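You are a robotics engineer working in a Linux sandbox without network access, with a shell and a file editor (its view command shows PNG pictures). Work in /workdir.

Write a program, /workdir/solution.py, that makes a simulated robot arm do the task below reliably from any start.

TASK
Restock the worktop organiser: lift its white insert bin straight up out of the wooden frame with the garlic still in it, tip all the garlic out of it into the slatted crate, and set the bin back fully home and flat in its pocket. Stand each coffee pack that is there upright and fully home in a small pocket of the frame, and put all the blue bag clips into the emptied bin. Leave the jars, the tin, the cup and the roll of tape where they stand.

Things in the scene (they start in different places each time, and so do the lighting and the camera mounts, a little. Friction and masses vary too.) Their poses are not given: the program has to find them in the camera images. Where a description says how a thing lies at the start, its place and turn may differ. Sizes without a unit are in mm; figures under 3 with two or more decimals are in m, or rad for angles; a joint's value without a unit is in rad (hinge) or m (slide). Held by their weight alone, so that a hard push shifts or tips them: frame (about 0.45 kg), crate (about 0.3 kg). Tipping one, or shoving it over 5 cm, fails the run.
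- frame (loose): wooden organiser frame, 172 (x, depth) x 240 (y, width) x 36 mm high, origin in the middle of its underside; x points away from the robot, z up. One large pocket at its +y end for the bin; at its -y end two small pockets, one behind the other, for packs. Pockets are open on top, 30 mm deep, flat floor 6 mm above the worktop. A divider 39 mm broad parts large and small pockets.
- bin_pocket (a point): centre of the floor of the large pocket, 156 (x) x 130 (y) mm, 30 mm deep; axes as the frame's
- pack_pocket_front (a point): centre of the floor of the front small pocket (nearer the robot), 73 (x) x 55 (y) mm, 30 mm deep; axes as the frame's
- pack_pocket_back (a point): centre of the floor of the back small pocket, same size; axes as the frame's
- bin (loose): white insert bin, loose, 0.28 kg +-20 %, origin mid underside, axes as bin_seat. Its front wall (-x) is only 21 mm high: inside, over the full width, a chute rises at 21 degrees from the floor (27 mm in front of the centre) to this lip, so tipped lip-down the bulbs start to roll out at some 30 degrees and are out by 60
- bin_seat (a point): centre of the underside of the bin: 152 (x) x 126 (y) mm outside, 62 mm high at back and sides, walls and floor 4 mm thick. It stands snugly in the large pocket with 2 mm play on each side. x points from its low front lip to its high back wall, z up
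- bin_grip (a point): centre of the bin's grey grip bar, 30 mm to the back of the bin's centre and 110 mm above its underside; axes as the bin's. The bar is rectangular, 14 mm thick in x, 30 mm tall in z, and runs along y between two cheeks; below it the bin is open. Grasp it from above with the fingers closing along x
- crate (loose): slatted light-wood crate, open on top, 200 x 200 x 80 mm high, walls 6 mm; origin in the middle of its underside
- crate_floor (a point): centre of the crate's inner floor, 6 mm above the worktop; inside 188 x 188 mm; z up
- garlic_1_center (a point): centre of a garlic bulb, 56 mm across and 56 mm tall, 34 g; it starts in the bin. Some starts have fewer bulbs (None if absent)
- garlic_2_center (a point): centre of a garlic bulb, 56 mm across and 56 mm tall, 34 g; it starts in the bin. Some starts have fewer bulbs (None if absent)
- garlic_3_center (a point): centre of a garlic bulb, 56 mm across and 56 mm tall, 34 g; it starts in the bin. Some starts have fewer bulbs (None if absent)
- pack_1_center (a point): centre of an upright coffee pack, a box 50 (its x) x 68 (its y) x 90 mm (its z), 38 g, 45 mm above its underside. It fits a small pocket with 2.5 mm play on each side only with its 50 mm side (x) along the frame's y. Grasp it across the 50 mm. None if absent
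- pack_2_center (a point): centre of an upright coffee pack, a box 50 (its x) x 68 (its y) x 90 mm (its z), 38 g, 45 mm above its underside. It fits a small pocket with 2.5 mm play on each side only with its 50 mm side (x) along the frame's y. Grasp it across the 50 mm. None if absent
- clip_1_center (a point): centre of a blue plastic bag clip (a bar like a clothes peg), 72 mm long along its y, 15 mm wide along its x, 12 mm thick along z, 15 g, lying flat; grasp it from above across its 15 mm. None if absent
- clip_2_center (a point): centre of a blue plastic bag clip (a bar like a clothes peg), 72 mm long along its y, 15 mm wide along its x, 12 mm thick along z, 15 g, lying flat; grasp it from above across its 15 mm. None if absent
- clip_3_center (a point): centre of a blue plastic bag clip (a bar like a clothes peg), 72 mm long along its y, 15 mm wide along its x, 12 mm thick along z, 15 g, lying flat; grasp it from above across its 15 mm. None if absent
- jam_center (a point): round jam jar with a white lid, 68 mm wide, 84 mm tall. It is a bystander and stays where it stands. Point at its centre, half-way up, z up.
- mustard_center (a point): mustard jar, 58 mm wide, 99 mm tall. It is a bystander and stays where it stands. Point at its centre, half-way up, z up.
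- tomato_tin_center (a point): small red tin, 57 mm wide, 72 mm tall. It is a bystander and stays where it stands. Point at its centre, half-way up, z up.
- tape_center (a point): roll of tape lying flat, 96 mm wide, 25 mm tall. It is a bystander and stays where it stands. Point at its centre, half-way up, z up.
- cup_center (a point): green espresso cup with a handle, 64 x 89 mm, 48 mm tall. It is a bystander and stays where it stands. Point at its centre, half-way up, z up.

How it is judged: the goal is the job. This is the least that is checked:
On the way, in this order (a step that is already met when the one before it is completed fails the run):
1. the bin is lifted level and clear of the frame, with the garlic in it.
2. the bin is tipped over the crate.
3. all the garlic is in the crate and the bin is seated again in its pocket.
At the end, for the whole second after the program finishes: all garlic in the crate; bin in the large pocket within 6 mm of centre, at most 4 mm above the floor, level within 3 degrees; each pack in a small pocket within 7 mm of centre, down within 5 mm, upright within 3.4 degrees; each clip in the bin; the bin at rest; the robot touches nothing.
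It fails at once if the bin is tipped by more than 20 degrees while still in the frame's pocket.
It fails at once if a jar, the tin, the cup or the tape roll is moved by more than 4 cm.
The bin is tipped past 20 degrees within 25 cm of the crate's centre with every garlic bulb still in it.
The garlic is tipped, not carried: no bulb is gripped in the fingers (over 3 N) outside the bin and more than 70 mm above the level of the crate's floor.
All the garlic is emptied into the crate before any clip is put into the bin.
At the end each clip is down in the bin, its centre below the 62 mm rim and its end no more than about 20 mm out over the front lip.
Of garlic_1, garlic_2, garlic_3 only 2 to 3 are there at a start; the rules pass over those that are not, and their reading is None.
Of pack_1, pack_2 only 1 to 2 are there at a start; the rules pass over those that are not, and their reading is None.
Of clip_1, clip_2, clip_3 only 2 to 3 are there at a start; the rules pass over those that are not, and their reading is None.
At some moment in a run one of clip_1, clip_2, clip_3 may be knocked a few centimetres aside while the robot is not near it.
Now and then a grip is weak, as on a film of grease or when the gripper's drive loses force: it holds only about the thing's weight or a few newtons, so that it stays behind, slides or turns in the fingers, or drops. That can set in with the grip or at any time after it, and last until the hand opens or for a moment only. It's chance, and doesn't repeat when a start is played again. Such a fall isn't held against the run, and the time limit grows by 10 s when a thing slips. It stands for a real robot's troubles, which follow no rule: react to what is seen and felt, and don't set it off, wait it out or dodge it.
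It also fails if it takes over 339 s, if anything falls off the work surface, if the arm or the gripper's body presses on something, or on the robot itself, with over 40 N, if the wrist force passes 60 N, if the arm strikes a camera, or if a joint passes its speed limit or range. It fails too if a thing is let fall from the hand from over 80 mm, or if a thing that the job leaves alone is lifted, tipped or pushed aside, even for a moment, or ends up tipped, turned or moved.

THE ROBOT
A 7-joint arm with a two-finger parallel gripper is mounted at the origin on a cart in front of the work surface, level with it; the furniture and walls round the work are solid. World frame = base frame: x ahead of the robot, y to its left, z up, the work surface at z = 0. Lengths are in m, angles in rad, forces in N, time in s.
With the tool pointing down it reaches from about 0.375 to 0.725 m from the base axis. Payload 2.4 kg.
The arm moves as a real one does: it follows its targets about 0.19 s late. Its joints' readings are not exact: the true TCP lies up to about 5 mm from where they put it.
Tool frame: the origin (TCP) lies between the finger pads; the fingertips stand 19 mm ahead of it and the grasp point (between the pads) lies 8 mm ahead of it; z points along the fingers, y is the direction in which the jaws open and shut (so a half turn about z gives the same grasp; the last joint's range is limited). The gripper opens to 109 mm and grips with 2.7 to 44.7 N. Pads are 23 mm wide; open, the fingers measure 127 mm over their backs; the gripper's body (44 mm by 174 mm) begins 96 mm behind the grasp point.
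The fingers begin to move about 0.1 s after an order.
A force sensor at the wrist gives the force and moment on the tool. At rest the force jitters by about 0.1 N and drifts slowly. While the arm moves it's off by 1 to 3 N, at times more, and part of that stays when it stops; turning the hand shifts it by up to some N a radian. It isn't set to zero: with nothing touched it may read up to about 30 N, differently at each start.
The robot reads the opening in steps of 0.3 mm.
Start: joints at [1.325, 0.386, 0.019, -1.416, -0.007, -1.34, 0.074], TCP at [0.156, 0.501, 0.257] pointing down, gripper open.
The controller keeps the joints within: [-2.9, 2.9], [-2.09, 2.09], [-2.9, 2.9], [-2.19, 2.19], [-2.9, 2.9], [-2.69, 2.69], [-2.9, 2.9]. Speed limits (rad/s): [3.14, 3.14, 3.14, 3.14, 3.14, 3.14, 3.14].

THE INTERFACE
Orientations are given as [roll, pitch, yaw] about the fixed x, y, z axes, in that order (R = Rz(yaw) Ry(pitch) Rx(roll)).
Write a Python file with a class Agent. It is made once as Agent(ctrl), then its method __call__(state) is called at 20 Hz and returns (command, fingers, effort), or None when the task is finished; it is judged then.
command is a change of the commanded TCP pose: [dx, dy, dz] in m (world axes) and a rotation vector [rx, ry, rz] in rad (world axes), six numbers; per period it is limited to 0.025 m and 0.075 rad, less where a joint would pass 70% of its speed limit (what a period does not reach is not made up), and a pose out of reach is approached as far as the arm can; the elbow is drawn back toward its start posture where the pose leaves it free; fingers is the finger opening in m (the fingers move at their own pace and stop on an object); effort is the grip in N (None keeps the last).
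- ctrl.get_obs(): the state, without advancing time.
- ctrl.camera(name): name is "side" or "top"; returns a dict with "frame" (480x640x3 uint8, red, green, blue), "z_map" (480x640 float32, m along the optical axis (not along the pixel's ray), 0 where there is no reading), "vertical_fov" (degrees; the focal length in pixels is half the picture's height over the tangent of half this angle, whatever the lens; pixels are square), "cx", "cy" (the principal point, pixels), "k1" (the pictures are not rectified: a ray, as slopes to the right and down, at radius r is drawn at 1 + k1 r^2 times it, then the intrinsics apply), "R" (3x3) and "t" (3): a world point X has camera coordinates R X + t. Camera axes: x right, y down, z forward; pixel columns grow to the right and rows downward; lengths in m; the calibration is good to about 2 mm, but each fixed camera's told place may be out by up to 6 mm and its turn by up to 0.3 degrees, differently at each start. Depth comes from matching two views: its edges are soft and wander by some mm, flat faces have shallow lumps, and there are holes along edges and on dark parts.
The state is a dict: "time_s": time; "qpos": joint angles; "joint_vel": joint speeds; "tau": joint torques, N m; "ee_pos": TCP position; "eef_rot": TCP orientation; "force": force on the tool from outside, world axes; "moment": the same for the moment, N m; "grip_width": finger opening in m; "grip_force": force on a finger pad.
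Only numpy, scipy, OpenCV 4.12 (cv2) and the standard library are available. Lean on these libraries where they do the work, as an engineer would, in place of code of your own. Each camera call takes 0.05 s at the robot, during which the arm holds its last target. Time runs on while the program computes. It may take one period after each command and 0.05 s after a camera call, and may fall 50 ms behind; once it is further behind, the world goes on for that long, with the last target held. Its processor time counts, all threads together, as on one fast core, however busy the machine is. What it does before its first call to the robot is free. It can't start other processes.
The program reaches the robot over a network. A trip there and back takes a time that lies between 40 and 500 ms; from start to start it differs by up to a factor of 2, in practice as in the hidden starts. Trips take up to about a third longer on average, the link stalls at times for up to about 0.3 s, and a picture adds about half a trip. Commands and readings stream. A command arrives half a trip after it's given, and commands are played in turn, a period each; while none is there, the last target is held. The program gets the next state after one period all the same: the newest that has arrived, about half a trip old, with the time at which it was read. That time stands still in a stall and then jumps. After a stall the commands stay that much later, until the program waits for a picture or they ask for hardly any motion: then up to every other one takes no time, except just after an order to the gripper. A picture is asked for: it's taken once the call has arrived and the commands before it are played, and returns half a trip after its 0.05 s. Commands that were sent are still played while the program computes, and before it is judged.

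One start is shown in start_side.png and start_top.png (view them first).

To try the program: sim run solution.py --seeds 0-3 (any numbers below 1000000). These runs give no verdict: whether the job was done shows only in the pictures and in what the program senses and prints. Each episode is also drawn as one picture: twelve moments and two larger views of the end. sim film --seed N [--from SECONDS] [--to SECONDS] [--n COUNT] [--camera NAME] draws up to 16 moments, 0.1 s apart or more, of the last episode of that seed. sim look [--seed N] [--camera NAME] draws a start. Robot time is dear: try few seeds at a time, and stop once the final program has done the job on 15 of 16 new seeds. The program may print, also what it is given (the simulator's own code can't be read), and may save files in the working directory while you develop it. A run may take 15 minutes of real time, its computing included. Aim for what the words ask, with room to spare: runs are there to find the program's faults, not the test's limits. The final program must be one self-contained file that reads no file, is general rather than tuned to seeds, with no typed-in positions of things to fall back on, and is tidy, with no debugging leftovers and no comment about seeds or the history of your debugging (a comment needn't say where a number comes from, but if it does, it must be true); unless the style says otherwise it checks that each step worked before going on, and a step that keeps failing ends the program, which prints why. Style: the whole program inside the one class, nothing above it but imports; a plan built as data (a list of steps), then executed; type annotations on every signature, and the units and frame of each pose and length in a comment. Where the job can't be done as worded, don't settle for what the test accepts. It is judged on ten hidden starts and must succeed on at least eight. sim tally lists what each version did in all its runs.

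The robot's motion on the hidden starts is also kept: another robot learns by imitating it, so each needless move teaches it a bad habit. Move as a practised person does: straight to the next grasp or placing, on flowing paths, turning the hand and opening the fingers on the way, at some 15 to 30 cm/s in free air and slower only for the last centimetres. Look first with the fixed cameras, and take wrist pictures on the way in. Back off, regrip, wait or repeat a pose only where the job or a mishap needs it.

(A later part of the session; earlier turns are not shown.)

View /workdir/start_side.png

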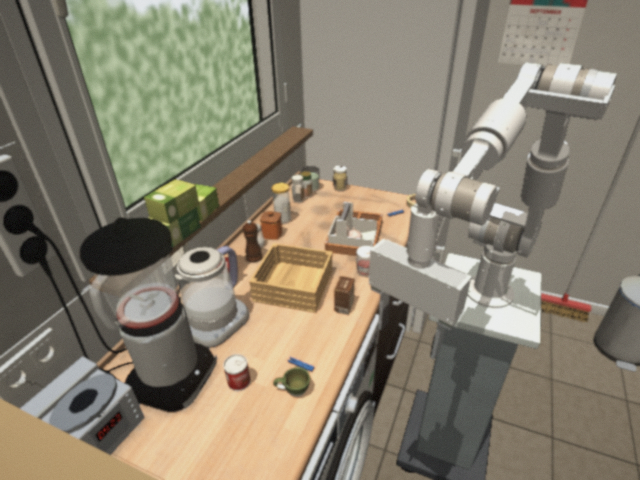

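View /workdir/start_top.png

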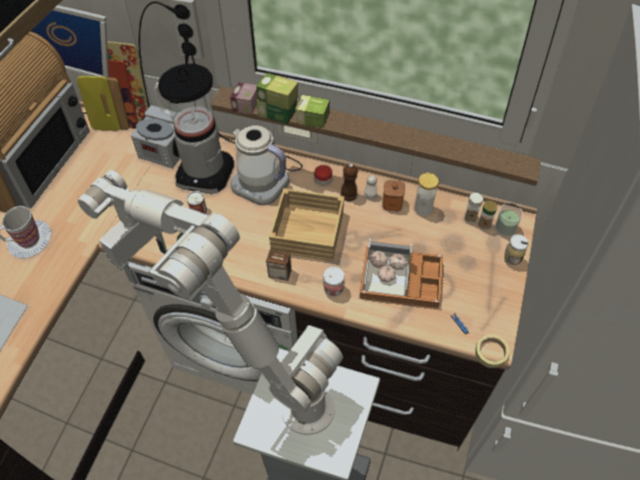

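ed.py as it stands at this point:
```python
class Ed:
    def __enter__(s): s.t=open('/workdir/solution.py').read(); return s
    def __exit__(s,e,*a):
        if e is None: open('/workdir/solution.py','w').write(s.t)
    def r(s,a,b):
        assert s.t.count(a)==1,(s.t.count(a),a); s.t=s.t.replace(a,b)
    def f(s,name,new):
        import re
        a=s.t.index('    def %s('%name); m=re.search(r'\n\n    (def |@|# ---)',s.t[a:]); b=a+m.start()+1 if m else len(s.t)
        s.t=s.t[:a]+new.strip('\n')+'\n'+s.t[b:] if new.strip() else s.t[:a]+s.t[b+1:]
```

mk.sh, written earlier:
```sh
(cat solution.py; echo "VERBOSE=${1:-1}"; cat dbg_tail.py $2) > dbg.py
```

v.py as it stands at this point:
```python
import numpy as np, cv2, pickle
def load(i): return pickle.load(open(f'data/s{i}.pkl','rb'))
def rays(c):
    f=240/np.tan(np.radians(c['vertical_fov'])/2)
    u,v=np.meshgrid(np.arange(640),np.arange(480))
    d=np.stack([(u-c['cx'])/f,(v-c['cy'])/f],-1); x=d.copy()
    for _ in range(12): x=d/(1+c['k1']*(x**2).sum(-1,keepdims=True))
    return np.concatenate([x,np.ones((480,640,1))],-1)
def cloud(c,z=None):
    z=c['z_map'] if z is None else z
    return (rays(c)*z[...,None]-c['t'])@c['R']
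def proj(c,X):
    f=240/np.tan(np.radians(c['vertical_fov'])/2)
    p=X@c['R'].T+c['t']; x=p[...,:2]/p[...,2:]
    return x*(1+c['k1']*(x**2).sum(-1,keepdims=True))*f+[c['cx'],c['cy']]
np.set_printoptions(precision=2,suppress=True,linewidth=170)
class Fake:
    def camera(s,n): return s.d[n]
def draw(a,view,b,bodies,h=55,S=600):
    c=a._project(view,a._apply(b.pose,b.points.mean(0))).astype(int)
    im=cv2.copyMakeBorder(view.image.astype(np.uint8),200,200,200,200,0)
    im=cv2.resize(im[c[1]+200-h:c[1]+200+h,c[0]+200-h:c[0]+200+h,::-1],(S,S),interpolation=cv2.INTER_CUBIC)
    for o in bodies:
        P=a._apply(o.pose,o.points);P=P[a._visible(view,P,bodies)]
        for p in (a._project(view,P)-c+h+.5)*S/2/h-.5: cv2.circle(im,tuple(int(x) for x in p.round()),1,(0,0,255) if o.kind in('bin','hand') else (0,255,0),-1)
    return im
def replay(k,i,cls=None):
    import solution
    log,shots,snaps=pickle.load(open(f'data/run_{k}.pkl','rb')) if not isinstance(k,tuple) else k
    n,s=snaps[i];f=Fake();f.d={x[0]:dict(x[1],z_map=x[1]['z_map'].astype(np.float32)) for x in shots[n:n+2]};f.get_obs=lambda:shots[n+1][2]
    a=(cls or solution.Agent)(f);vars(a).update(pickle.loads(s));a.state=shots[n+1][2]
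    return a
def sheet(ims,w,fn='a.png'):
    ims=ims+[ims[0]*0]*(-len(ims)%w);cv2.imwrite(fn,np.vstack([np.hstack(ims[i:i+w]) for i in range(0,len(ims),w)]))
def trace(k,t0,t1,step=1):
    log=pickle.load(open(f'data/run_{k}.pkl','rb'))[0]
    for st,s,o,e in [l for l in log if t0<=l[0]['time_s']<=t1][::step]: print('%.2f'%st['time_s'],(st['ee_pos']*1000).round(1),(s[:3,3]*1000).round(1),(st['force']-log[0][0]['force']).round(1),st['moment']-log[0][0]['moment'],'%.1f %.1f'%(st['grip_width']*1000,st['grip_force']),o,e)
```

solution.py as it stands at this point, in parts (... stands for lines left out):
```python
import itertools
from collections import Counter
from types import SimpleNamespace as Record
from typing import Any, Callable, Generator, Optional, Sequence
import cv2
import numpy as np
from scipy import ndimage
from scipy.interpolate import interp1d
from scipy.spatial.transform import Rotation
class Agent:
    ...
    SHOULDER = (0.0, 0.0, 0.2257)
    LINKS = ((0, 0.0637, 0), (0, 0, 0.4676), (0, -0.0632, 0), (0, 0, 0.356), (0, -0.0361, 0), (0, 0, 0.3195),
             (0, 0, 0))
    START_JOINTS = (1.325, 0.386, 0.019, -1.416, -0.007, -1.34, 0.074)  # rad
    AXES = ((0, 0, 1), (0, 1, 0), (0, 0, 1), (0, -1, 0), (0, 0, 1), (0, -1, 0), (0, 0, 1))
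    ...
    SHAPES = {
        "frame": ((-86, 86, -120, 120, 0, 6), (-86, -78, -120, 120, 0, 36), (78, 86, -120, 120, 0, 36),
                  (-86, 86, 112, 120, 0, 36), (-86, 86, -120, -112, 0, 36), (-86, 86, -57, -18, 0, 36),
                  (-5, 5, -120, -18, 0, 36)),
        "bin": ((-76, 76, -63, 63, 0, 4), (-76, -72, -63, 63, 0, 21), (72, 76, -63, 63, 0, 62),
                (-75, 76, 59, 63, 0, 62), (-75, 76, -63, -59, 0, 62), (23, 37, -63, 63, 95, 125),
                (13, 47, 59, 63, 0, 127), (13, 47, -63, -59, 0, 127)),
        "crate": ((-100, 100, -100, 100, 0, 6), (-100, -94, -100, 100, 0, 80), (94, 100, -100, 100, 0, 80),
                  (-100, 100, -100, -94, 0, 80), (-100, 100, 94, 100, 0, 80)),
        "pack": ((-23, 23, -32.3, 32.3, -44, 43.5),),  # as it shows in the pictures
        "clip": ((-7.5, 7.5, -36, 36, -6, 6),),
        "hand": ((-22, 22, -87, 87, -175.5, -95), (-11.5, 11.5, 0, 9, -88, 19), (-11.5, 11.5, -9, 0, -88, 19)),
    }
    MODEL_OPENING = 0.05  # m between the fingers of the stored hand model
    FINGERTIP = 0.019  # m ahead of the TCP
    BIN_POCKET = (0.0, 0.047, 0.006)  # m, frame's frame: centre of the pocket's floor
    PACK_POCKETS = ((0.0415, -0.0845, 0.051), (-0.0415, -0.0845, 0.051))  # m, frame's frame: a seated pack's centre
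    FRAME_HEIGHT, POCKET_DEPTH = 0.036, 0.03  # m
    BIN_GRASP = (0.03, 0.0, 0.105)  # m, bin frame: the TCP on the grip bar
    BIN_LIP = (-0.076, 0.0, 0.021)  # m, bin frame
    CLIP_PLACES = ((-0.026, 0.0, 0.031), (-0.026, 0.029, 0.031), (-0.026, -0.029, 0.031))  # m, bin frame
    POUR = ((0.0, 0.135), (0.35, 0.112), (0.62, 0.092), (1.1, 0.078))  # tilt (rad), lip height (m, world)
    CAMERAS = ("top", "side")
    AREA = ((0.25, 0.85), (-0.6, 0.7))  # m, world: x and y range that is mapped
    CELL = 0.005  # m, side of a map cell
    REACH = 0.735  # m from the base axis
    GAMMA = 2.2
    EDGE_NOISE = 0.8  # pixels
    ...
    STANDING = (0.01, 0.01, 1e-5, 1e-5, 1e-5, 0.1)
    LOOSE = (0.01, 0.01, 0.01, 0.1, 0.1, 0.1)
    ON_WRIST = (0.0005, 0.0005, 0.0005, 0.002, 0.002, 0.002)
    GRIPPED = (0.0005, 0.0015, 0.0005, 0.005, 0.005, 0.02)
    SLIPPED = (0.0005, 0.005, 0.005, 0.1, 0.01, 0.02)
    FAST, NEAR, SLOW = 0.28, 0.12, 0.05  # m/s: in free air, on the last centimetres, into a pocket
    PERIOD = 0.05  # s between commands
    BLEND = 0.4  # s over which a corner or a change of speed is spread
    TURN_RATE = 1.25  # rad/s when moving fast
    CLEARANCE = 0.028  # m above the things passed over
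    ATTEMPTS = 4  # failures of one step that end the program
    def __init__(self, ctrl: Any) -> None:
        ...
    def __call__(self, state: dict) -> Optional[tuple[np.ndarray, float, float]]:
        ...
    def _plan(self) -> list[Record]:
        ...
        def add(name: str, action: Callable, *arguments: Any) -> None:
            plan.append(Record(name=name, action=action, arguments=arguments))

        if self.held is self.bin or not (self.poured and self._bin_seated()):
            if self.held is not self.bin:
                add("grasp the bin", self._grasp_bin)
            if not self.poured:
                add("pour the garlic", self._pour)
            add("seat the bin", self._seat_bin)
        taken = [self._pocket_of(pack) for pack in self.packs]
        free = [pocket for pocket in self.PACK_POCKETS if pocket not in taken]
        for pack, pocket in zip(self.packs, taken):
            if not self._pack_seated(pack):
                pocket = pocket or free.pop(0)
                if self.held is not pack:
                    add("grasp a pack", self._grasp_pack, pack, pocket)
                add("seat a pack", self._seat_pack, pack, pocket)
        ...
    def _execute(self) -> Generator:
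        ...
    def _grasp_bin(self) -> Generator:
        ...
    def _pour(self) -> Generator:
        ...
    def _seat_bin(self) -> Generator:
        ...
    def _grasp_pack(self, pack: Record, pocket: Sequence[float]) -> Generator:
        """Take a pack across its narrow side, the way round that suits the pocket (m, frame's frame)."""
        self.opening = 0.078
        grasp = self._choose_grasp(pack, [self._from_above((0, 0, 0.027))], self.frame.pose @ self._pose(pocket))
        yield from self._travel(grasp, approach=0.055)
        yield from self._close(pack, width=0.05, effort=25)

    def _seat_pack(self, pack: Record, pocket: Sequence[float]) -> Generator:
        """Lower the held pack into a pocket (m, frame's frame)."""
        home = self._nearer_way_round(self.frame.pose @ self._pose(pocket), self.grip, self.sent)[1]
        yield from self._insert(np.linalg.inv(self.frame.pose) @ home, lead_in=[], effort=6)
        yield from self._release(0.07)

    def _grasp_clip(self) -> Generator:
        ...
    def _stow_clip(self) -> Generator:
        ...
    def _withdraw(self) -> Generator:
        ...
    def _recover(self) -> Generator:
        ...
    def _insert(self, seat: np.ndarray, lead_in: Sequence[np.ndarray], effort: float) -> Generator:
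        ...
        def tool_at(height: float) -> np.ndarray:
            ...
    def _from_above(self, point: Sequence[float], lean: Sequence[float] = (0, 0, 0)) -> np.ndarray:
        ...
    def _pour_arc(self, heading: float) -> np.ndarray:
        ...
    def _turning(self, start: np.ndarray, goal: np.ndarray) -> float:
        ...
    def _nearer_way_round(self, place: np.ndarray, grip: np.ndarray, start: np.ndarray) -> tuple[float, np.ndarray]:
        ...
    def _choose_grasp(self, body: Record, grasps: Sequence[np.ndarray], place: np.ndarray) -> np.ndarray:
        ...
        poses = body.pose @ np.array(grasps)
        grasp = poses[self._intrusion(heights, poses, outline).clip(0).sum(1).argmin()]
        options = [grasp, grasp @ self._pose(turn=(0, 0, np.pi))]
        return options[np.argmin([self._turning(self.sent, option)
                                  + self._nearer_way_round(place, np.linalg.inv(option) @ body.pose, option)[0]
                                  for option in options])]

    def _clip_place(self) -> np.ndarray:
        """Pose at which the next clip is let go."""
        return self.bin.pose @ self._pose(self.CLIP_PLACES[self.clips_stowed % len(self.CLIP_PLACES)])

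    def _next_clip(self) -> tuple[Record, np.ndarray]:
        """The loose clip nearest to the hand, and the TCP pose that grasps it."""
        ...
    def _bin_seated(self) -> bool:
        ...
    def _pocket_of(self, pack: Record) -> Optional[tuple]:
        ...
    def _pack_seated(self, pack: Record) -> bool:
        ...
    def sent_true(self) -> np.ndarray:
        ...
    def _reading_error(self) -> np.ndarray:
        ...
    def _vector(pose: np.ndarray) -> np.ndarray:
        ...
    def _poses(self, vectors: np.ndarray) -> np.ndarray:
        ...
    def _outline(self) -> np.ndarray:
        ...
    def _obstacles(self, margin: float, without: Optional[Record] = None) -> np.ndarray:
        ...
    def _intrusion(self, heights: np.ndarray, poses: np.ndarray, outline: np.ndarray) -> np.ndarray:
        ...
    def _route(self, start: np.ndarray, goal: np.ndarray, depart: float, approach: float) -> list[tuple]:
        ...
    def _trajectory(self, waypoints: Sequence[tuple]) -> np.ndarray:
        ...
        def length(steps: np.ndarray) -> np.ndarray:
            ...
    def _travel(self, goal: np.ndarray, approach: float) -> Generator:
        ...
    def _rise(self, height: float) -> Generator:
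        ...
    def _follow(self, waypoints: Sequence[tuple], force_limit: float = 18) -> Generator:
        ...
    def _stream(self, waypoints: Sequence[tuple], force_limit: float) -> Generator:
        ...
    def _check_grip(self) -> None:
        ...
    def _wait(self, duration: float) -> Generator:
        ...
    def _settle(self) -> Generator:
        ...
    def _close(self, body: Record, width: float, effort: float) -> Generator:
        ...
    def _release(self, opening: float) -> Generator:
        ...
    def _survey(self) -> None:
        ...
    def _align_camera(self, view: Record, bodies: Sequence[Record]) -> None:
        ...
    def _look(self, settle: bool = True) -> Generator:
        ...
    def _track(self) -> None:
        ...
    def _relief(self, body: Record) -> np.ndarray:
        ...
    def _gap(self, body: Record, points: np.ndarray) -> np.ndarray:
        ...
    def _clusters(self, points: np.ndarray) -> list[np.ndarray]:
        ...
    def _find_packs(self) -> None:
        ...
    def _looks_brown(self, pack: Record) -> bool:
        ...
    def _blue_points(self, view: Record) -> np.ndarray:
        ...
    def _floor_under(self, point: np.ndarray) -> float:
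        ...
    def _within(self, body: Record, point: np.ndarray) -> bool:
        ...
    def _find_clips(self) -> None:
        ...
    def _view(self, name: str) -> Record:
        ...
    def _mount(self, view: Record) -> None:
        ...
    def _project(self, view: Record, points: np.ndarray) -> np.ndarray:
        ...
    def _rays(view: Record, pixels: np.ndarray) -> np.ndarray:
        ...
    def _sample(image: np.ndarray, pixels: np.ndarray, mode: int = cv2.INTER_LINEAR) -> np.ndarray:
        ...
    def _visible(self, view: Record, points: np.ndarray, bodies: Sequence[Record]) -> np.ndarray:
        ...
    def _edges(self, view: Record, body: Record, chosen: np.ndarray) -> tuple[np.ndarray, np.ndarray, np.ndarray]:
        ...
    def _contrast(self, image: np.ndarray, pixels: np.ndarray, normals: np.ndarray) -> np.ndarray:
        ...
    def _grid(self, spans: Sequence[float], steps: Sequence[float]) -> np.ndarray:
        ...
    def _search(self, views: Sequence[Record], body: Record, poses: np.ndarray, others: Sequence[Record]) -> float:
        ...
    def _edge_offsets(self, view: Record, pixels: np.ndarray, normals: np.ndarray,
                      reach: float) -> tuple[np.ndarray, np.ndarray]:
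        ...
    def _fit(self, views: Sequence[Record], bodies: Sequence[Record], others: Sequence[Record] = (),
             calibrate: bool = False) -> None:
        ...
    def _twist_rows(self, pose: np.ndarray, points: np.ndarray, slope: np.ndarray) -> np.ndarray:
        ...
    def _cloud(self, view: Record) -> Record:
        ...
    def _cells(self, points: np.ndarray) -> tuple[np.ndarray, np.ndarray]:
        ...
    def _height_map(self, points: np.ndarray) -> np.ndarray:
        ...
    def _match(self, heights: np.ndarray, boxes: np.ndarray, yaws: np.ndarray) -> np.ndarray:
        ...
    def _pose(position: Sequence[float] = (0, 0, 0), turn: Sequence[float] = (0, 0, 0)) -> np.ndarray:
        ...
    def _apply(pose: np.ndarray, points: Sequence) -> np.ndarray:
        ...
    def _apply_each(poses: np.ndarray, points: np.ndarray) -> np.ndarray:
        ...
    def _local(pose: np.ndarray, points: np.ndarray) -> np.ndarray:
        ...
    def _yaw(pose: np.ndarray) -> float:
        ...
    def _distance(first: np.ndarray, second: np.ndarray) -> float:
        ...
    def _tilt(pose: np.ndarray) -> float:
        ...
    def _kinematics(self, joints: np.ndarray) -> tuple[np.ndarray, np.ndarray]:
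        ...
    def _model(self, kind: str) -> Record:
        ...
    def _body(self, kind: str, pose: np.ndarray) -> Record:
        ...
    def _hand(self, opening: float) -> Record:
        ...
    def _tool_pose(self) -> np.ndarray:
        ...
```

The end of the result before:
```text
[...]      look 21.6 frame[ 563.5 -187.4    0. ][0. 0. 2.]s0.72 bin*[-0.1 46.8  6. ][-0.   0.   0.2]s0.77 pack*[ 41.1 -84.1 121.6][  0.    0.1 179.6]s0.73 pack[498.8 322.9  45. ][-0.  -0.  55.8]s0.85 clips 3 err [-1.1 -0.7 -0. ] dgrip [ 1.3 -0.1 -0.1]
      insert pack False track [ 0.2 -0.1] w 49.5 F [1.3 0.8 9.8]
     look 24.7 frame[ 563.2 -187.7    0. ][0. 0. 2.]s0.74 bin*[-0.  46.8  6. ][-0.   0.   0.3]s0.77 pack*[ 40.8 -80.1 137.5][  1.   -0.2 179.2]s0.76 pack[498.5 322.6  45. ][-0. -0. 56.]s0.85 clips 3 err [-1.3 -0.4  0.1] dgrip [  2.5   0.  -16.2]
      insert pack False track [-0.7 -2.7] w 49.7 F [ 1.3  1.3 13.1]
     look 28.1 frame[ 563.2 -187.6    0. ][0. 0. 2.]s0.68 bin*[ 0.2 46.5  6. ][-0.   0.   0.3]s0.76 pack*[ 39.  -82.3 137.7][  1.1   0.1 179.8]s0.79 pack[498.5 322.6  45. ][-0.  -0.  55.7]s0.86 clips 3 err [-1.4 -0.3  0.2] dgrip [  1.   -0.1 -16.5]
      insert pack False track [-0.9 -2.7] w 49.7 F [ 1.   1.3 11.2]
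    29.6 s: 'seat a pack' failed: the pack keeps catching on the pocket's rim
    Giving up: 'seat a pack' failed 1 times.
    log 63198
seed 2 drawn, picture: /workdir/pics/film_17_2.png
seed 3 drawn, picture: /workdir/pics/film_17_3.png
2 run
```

```bash
cd /workdir; python3 - <<'E'
from v import *
ims=[]
for k,i,j in((51900,2,0),(51900,5,0),(63198,2,0)):
    a=replay(k,i);list(a._look());B=[a.frame,a.bin,a.crate,*a.packs,a._hand(a.state['grip_width'])]
    for v in a.views: v.image=(255*(v.image/170)**.8).clip(0,255)
    ims+=[draw(a,v,a.packs[j],b,26,500) for v in a.views for b in([],B)]
sheet(ims,4)
for k in(51900,63198):
    log=pickle.load(open(f'data/run_{k}.pkl','rb'))[0];F=np.array([l[0]['force'] for l in log]);M=np.array([l[0]['moment'] for l in log]);F-=F[0]
    i=0
    while i<len(log)-12:
        if log[i][3]==6 and F[i,2]>4:
            f0,m0=F[i-8:i-1].mean(0),M[i-8:i-1].mean(0);print(k,log[i][0]['time_s'],log[i][0]['ee_pos']*1000)
            for j in(0,1,3,6):print('    ',F[i+j]-f0,M[i+j]-m0,log[i+j][0]['ee_pos']*1000)
            i+=40
        i+=1
E
```

View /workdir/a.png

```text
51900 23.8667 [575.32  64.12 108.12]
     [-1.05  0.71 12.99] [ 0.17  0.29 -0.08] [575.32  64.12 108.12]
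     [-2.17  0.62 12.28] [ 0.09  0.35 -0.07] [575.55  63.99 107.25]
     [-2.    0.01 10.7 ] [ 0.06  0.37 -0.07] [575.57  63.79 102.29]
     [-1.26  0.25 11.65] [ 0.06  0.34 -0.06] [575.58  63.76  96.29]
51900 27.2583 [573.91  64.01  92.18]
     [-1.7   0.71 13.62] [ 0.13  0.33 -0.04] [573.91  64.01  92.18]
     [-2.35 -0.44 12.43] [-0.13  0.43 -0.04] [573.92  64.2   90.74]
     [-2.43 -0.28 12.51] [-0.01  0.41 -0.05] [574.    64.59  86.44]
     [-2.47 -0.46 12.03] [-0.    0.38 -0.06] [574.06  64.84  79.  ]
51900 30.9083 [572.71  64.89  67.68]
     [-1.6  -0.58 11.68] [-0.06  0.3  -0.05] [572.71  64.89  67.68]
     [-1.91 -0.47 11.66] [-0.08  0.31 -0.06] [572.66  64.99  67.02]
     [-1.65 -0.32 11.62] [-0.08  0.35 -0.05] [572.65  64.96  66.09]
     [-1.93 -0.2  11.5 ] [-0.07  0.32 -0.05] [572.67  65.04  63.97]
51900 39.8083 [493.14  77.75 106.48]
     [-1.9   1.   13.62] [ 0.1   0.39 -0.01] [493.14  77.75 106.48]
     [-2.18  0.66 11.8 ] [0.1  0.46 0.  ] [493.18  77.71 104.25]
     [-2.98  0.66 13.45] [ 0.09  0.49 -0.  ] [493.2   77.64  99.89]
     [-2.45  0.43 12.36] [ 0.08  0.44 -0.  ] [493.2   77.67  92.67]
51900 43.0417 [491.8   77.47  90.46]
     [-0.13  0.12  8.54] [ 0.13  0.08 -0.02] [491.8   77.47  90.46]
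     [-2.39 -0.2  13.57] [-0.07  0.32 -0.03] [491.7   77.41  89.54]
     [-1.81 -0.06 12.79] [-0.03  0.29 -0.04] [491.79  77.81  85.09]
     [-1.84  1.07 11.68] [-0.02  0.26 -0.05] [491.8   77.95  78.01]
63198 22.8917 [ 609.3  -271.34  107.81]
     [-0.36  1.08  9.48] [ 0.19 -0.08  0.06] [ 609.3  -271.34  107.81]
     [-1.51  1.55 13.32] [0.29 0.34 0.06] [ 609.36 -271.35  107.46]
     [-1.    0.99 11.69] [0.17 0.33 0.07] [ 609.42 -272.09  103.56]
     [-1.    0.54 11.81] [0.08 0.24 0.07] [ 609.45 -272.8    95.66]
63198 26.1583 [ 607.87 -274.44   92.38]
     [0.39 1.64 5.74] [ 0.08 -0.07 -0.01] [ 607.87 -274.44   92.38]
     [-1.79  0.59 13.13] [0.17 0.44 0.01] [ 607.89 -274.44   92.05]
     [-2.35  0.85 12.39] [ 0.16  0.54 -0.01] [ 607.95 -274.82   88.94]
     [-1.45  0.92 12.79] [0.17 0.42 0.  ] [ 608.   -275.63   81.27]
```

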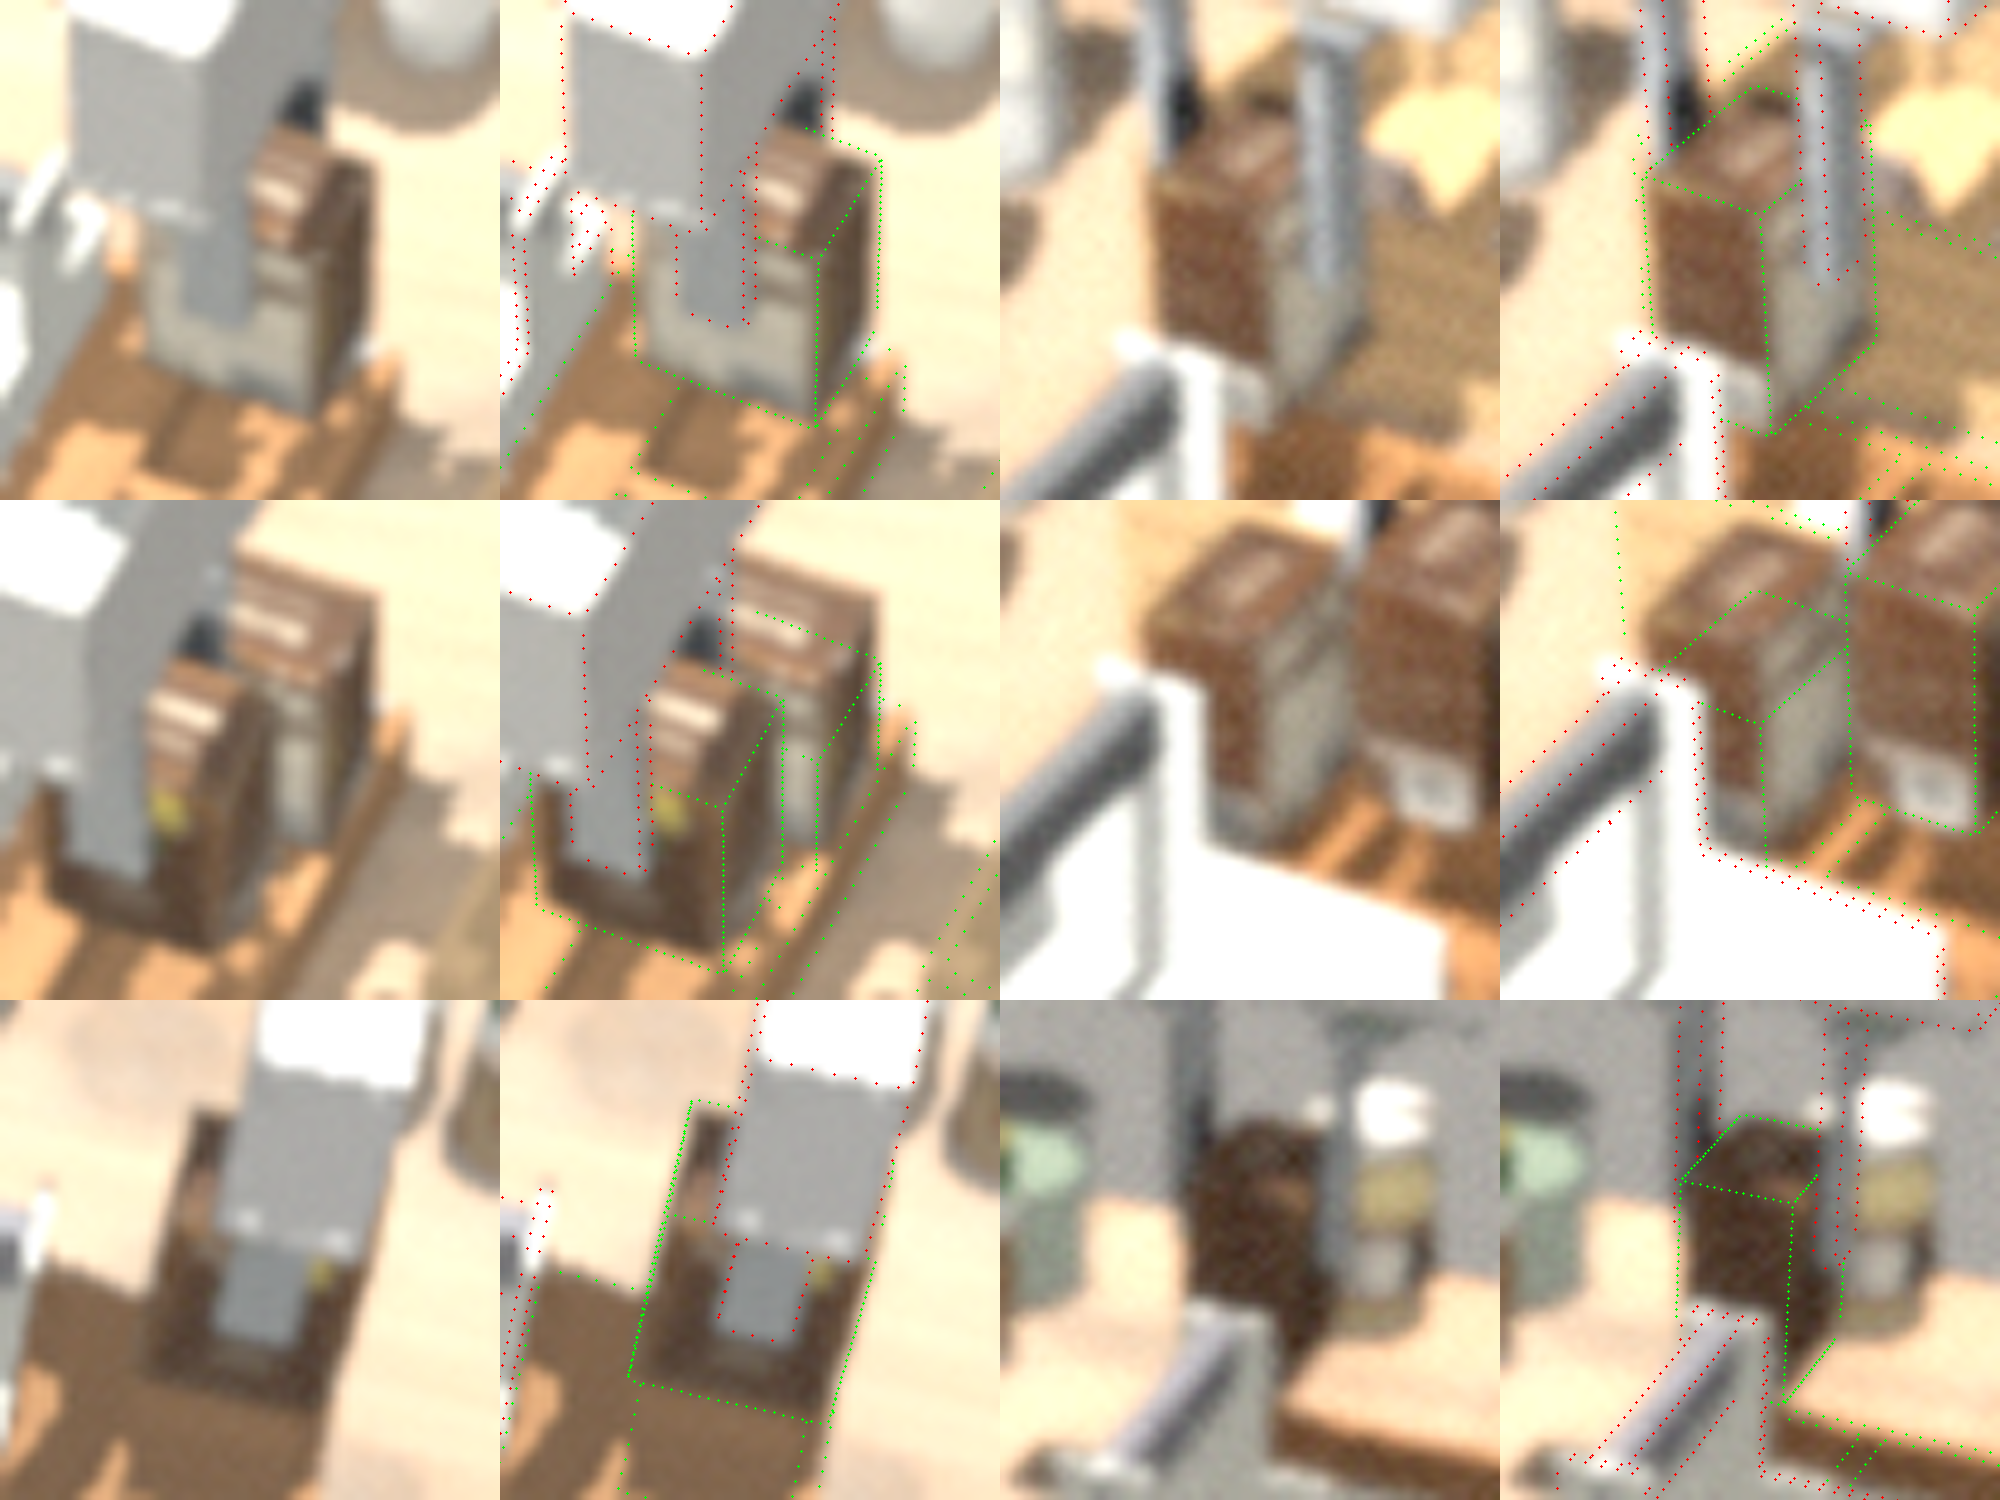

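```bash
cd /workdir; python3 - <<'E'
from ed import Ed
with Ed() as e:
    e.t=e.t.replace("self.frame.pose @ self._pose(pocket)","self._pack_place(pocket)")
    e.r('''    def _clip_place(''','''    def _pack_place(self, pocket: Sequence[float]) -> np.ndarray:
        """Pose of a pack seated in a pocket (m, frame's frame), its narrow side along the frame's y."""
        return self.frame.pose @ self._pose(pocket, (0, 0, np.pi / 2))

    def _clip_place(''')
    e.r("def _seat_pack(self, pack: Record, pocket","def _seat_pack(self, pocket")
    e.r("self._seat_pack, pack, pocket","self._seat_pack, pocket")
E
sh mk.sh && sim run dbg.py --seeds 2-3
```

```text
unused _view {'width'}
unused {'_yaw', 'LOOSE'}
long 472
seed 2: ran (40.35 s, 0.74 s of it while the program computed)
  peaks (forces smoothed over 0.04 s; joint_speed as a share of its limit): {'wrist_N': 44.98, 'joint_speed': 0.55}
  printed:
    survey 0.33 frame[548.9 152.1  -0. ][ 0.  -0.  -9.4]s0.81 crate[ 560.9 -132.     0. ][  0.    0.  -10.3]s0.65 pack[ 393.2 -288.1   45. ][-0.  -0.  77.6]s0.83 pack[ 489.2 -368.9   45. ][-0.   0.   0.1]s0.88 3 clips
     look 8.8 frame[546.1 152.3  -0. ][ 0. -0. -9.]s0.74 bin[ 564.7 -199.4  133.4][ -0.3 -63.  -85.2]s0.80 pack[ 391.3 -288.2   45. ][-0.  -0.  77.7]s0.85 pack[ 487.5 -369.    45. ][-0.   0.   0.8]s0.87 clips 3 err [-0.6 -0.7 -1.3] dgrip [-0.7 -0.4 -0.3]
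     look 12.8 frame[546.2 151.9  -0. ][-0. -0. -9.]s0.79 bin*[-1.2 45.7 76. ][-0.2  0.1  0.2]s0.75 pack[ 391.7 -288.2   45. ][-0.  -0.  77.6]s0.83 pack[ 487.8 -369.    45. ][-0.   0.   0.3]s0.89 clips 3 err [-0.2 -0.5 -0.1] dgrip [-0.6 -0.2 -0.3]
      insert bin True track [0.2 0. ] w 13.8 F [0.8 0.9 0.8]
     release 14.6 [-0.   0.2 -2.8] 0.014025000000000001
     look 22.2 frame[546.9 152.3  -0. ][ 0. -0. -9.]s0.79 bin*[ 0.2 46.3  6. ][-0. -0. -0.]s0.86 pack*[ 42.8 -85.7 120.8][-0.3  0.1 91.2]s0.78 pack[ 488.  -368.5   45. ][-0.   0.  -0.1]s0.88 clips 3 err [ 0.3 -0.8 -0.4] dgrip [1.1 0.4 0.1]
      insert pack True track [0.1 0.1] w 49.7 F [0.8 0.9 0.9]
     release 24.0 [-0.6 -0.3 -0.7] 0.049725000000000005
     look 31.9 frame[547.  152.2  -0. ][-0.  -0.  -9.1]s0.81 bin*[ 0.2 46.   6. ][-0.  -0.  -0.2]s0.86 pack*[ 41.1 -84.8  51. ][-0.  -0.  90.5]s0.75 pack*[-40.8 -85.3 120.5][-0.1  0.1 90. ]s0.69 clips 3 err [ 0.4 -0.7 -0.4] dgrip [0.9 0.6 0.2]
      insert pack True track [0.1 0.1] w 49.7 F [0.7 0.8 0.6]
     release 33.7 [ 0.  -0.7 -0.7] 0.049725000000000005
    38.8 s: 'grasp a clip' failed: the fingers stopped at 50 mm, not on the clip
    Giving up: 'grasp a clip' failed 1 times.
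    log 51900
seed 3: ran (42.2 s, 0.73 s of it while the program computed)
  peaks (forces smoothed over 0.04 s; joint_speed as a share of its limit): {'wrist_N': 23.01, 'joint_speed': 0.45}
  printed:
    survey 0.32 frame[ 564.5 -188.5    0. ][-0.   0.   1.8]s0.78 crate[578.7 116.1   0. ][-0.   0.  -7.7]s0.71 pack[ 381.1 -339.6   45. ][-0.  -0.  96.1]s0.83 pack[497.9 322.5  45. ][-0.  -0.  55.8]s0.83 3 clips
     look 9.2 frame[ 562.5 -188.4    0. ][0.  0.  1.8]s0.76 bin[593.1  49.4 135.2][  0.9 -62.7 -77.9]s0.79 pack[ 381.8 -339.6   45. ][-0.  -0.  96.2]s0.87 pack[498.1 322.7  45. ][-0.  -0.  55.2]s0.77 clips 3 err [-0.6 -1.6 -1.6] dgrip [-1.2 -0.1 -0.1]
     look 12.8 frame[ 563.4 -188.4    0. ][0.  0.  1.9]s0.74 bin*[-1.3 47.6 77. ][ 0.1 -0.1  0.2]s0.65 pack[ 382.7 -339.3   45. ][-0.  -0.  96.3]s0.84 pack[498.8 323.   45. ][-0.  -0.  55.6]s0.86 clips 3 err [-0.8 -0.7 -0.5] dgrip [ 0.3 -0.3 -0.1]
      insert bin True track [ 0.2 -0. ] w 13.8 F [1.4 0.6 1.5]
     release 14.6 [-0.2 -0.4 -3.7] 0.014025000000000001
     look 21.2 frame[ 563.2 -187.7    0. ][0.  0.  1.9]s0.76 bin*[ 0.1 47.   6. ][-0.   0.   0.1]s0.79 pack*[ 42.4 -85.1 121.4][-0.2 -0.  89.2]s0.69 pack[498.6 322.8  45. ][-0.  -0.  55.9]s0.84 clips 3 err [-1.1 -0.4 -0.2] dgrip [ 0.5 -0.1 -0.1]
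      insert pack True track [ 0.1 -0.1] w 49.5 F [1.6 0.9 1.4]
     release 23.0 [ 0.7 -0.6 -0.5] 0.049725000000000005
     look 31.8 frame[ 563.2 -187.6    0. ][0. 0. 2.]s0.73 bin*[-0.2 47.   6. ][-0.   0.   0.2]s0.79 pack*[ 43.9 -89.7  51. ][-0.   0.  93.5]s0.49 pack*[-41.4 -83.6 121.4][ 0.1  0.2 91.5]s0.67 clips 3 err [-1.3  0.1 -0.2] dgrip [ 0.  -0.6 -0.1]
      insert pack True track [0.2 0. ] w 49.7 F [1.2 1.  1.1]
     release 33.6 [ 0.3 -0.6 -0.5] 0.049725000000000005
    40.6 s: 'grasp a clip' failed: the fingers stopped at 50 mm, not on the clip
    Giving up: 'grasp a clip' failed 1 times.
    log 63198
seed 2 drawn, picture: /workdir/pics/film_19_2.png
seed 3 drawn, picture: /workdir/pics/film_19_3.png
2 run
```

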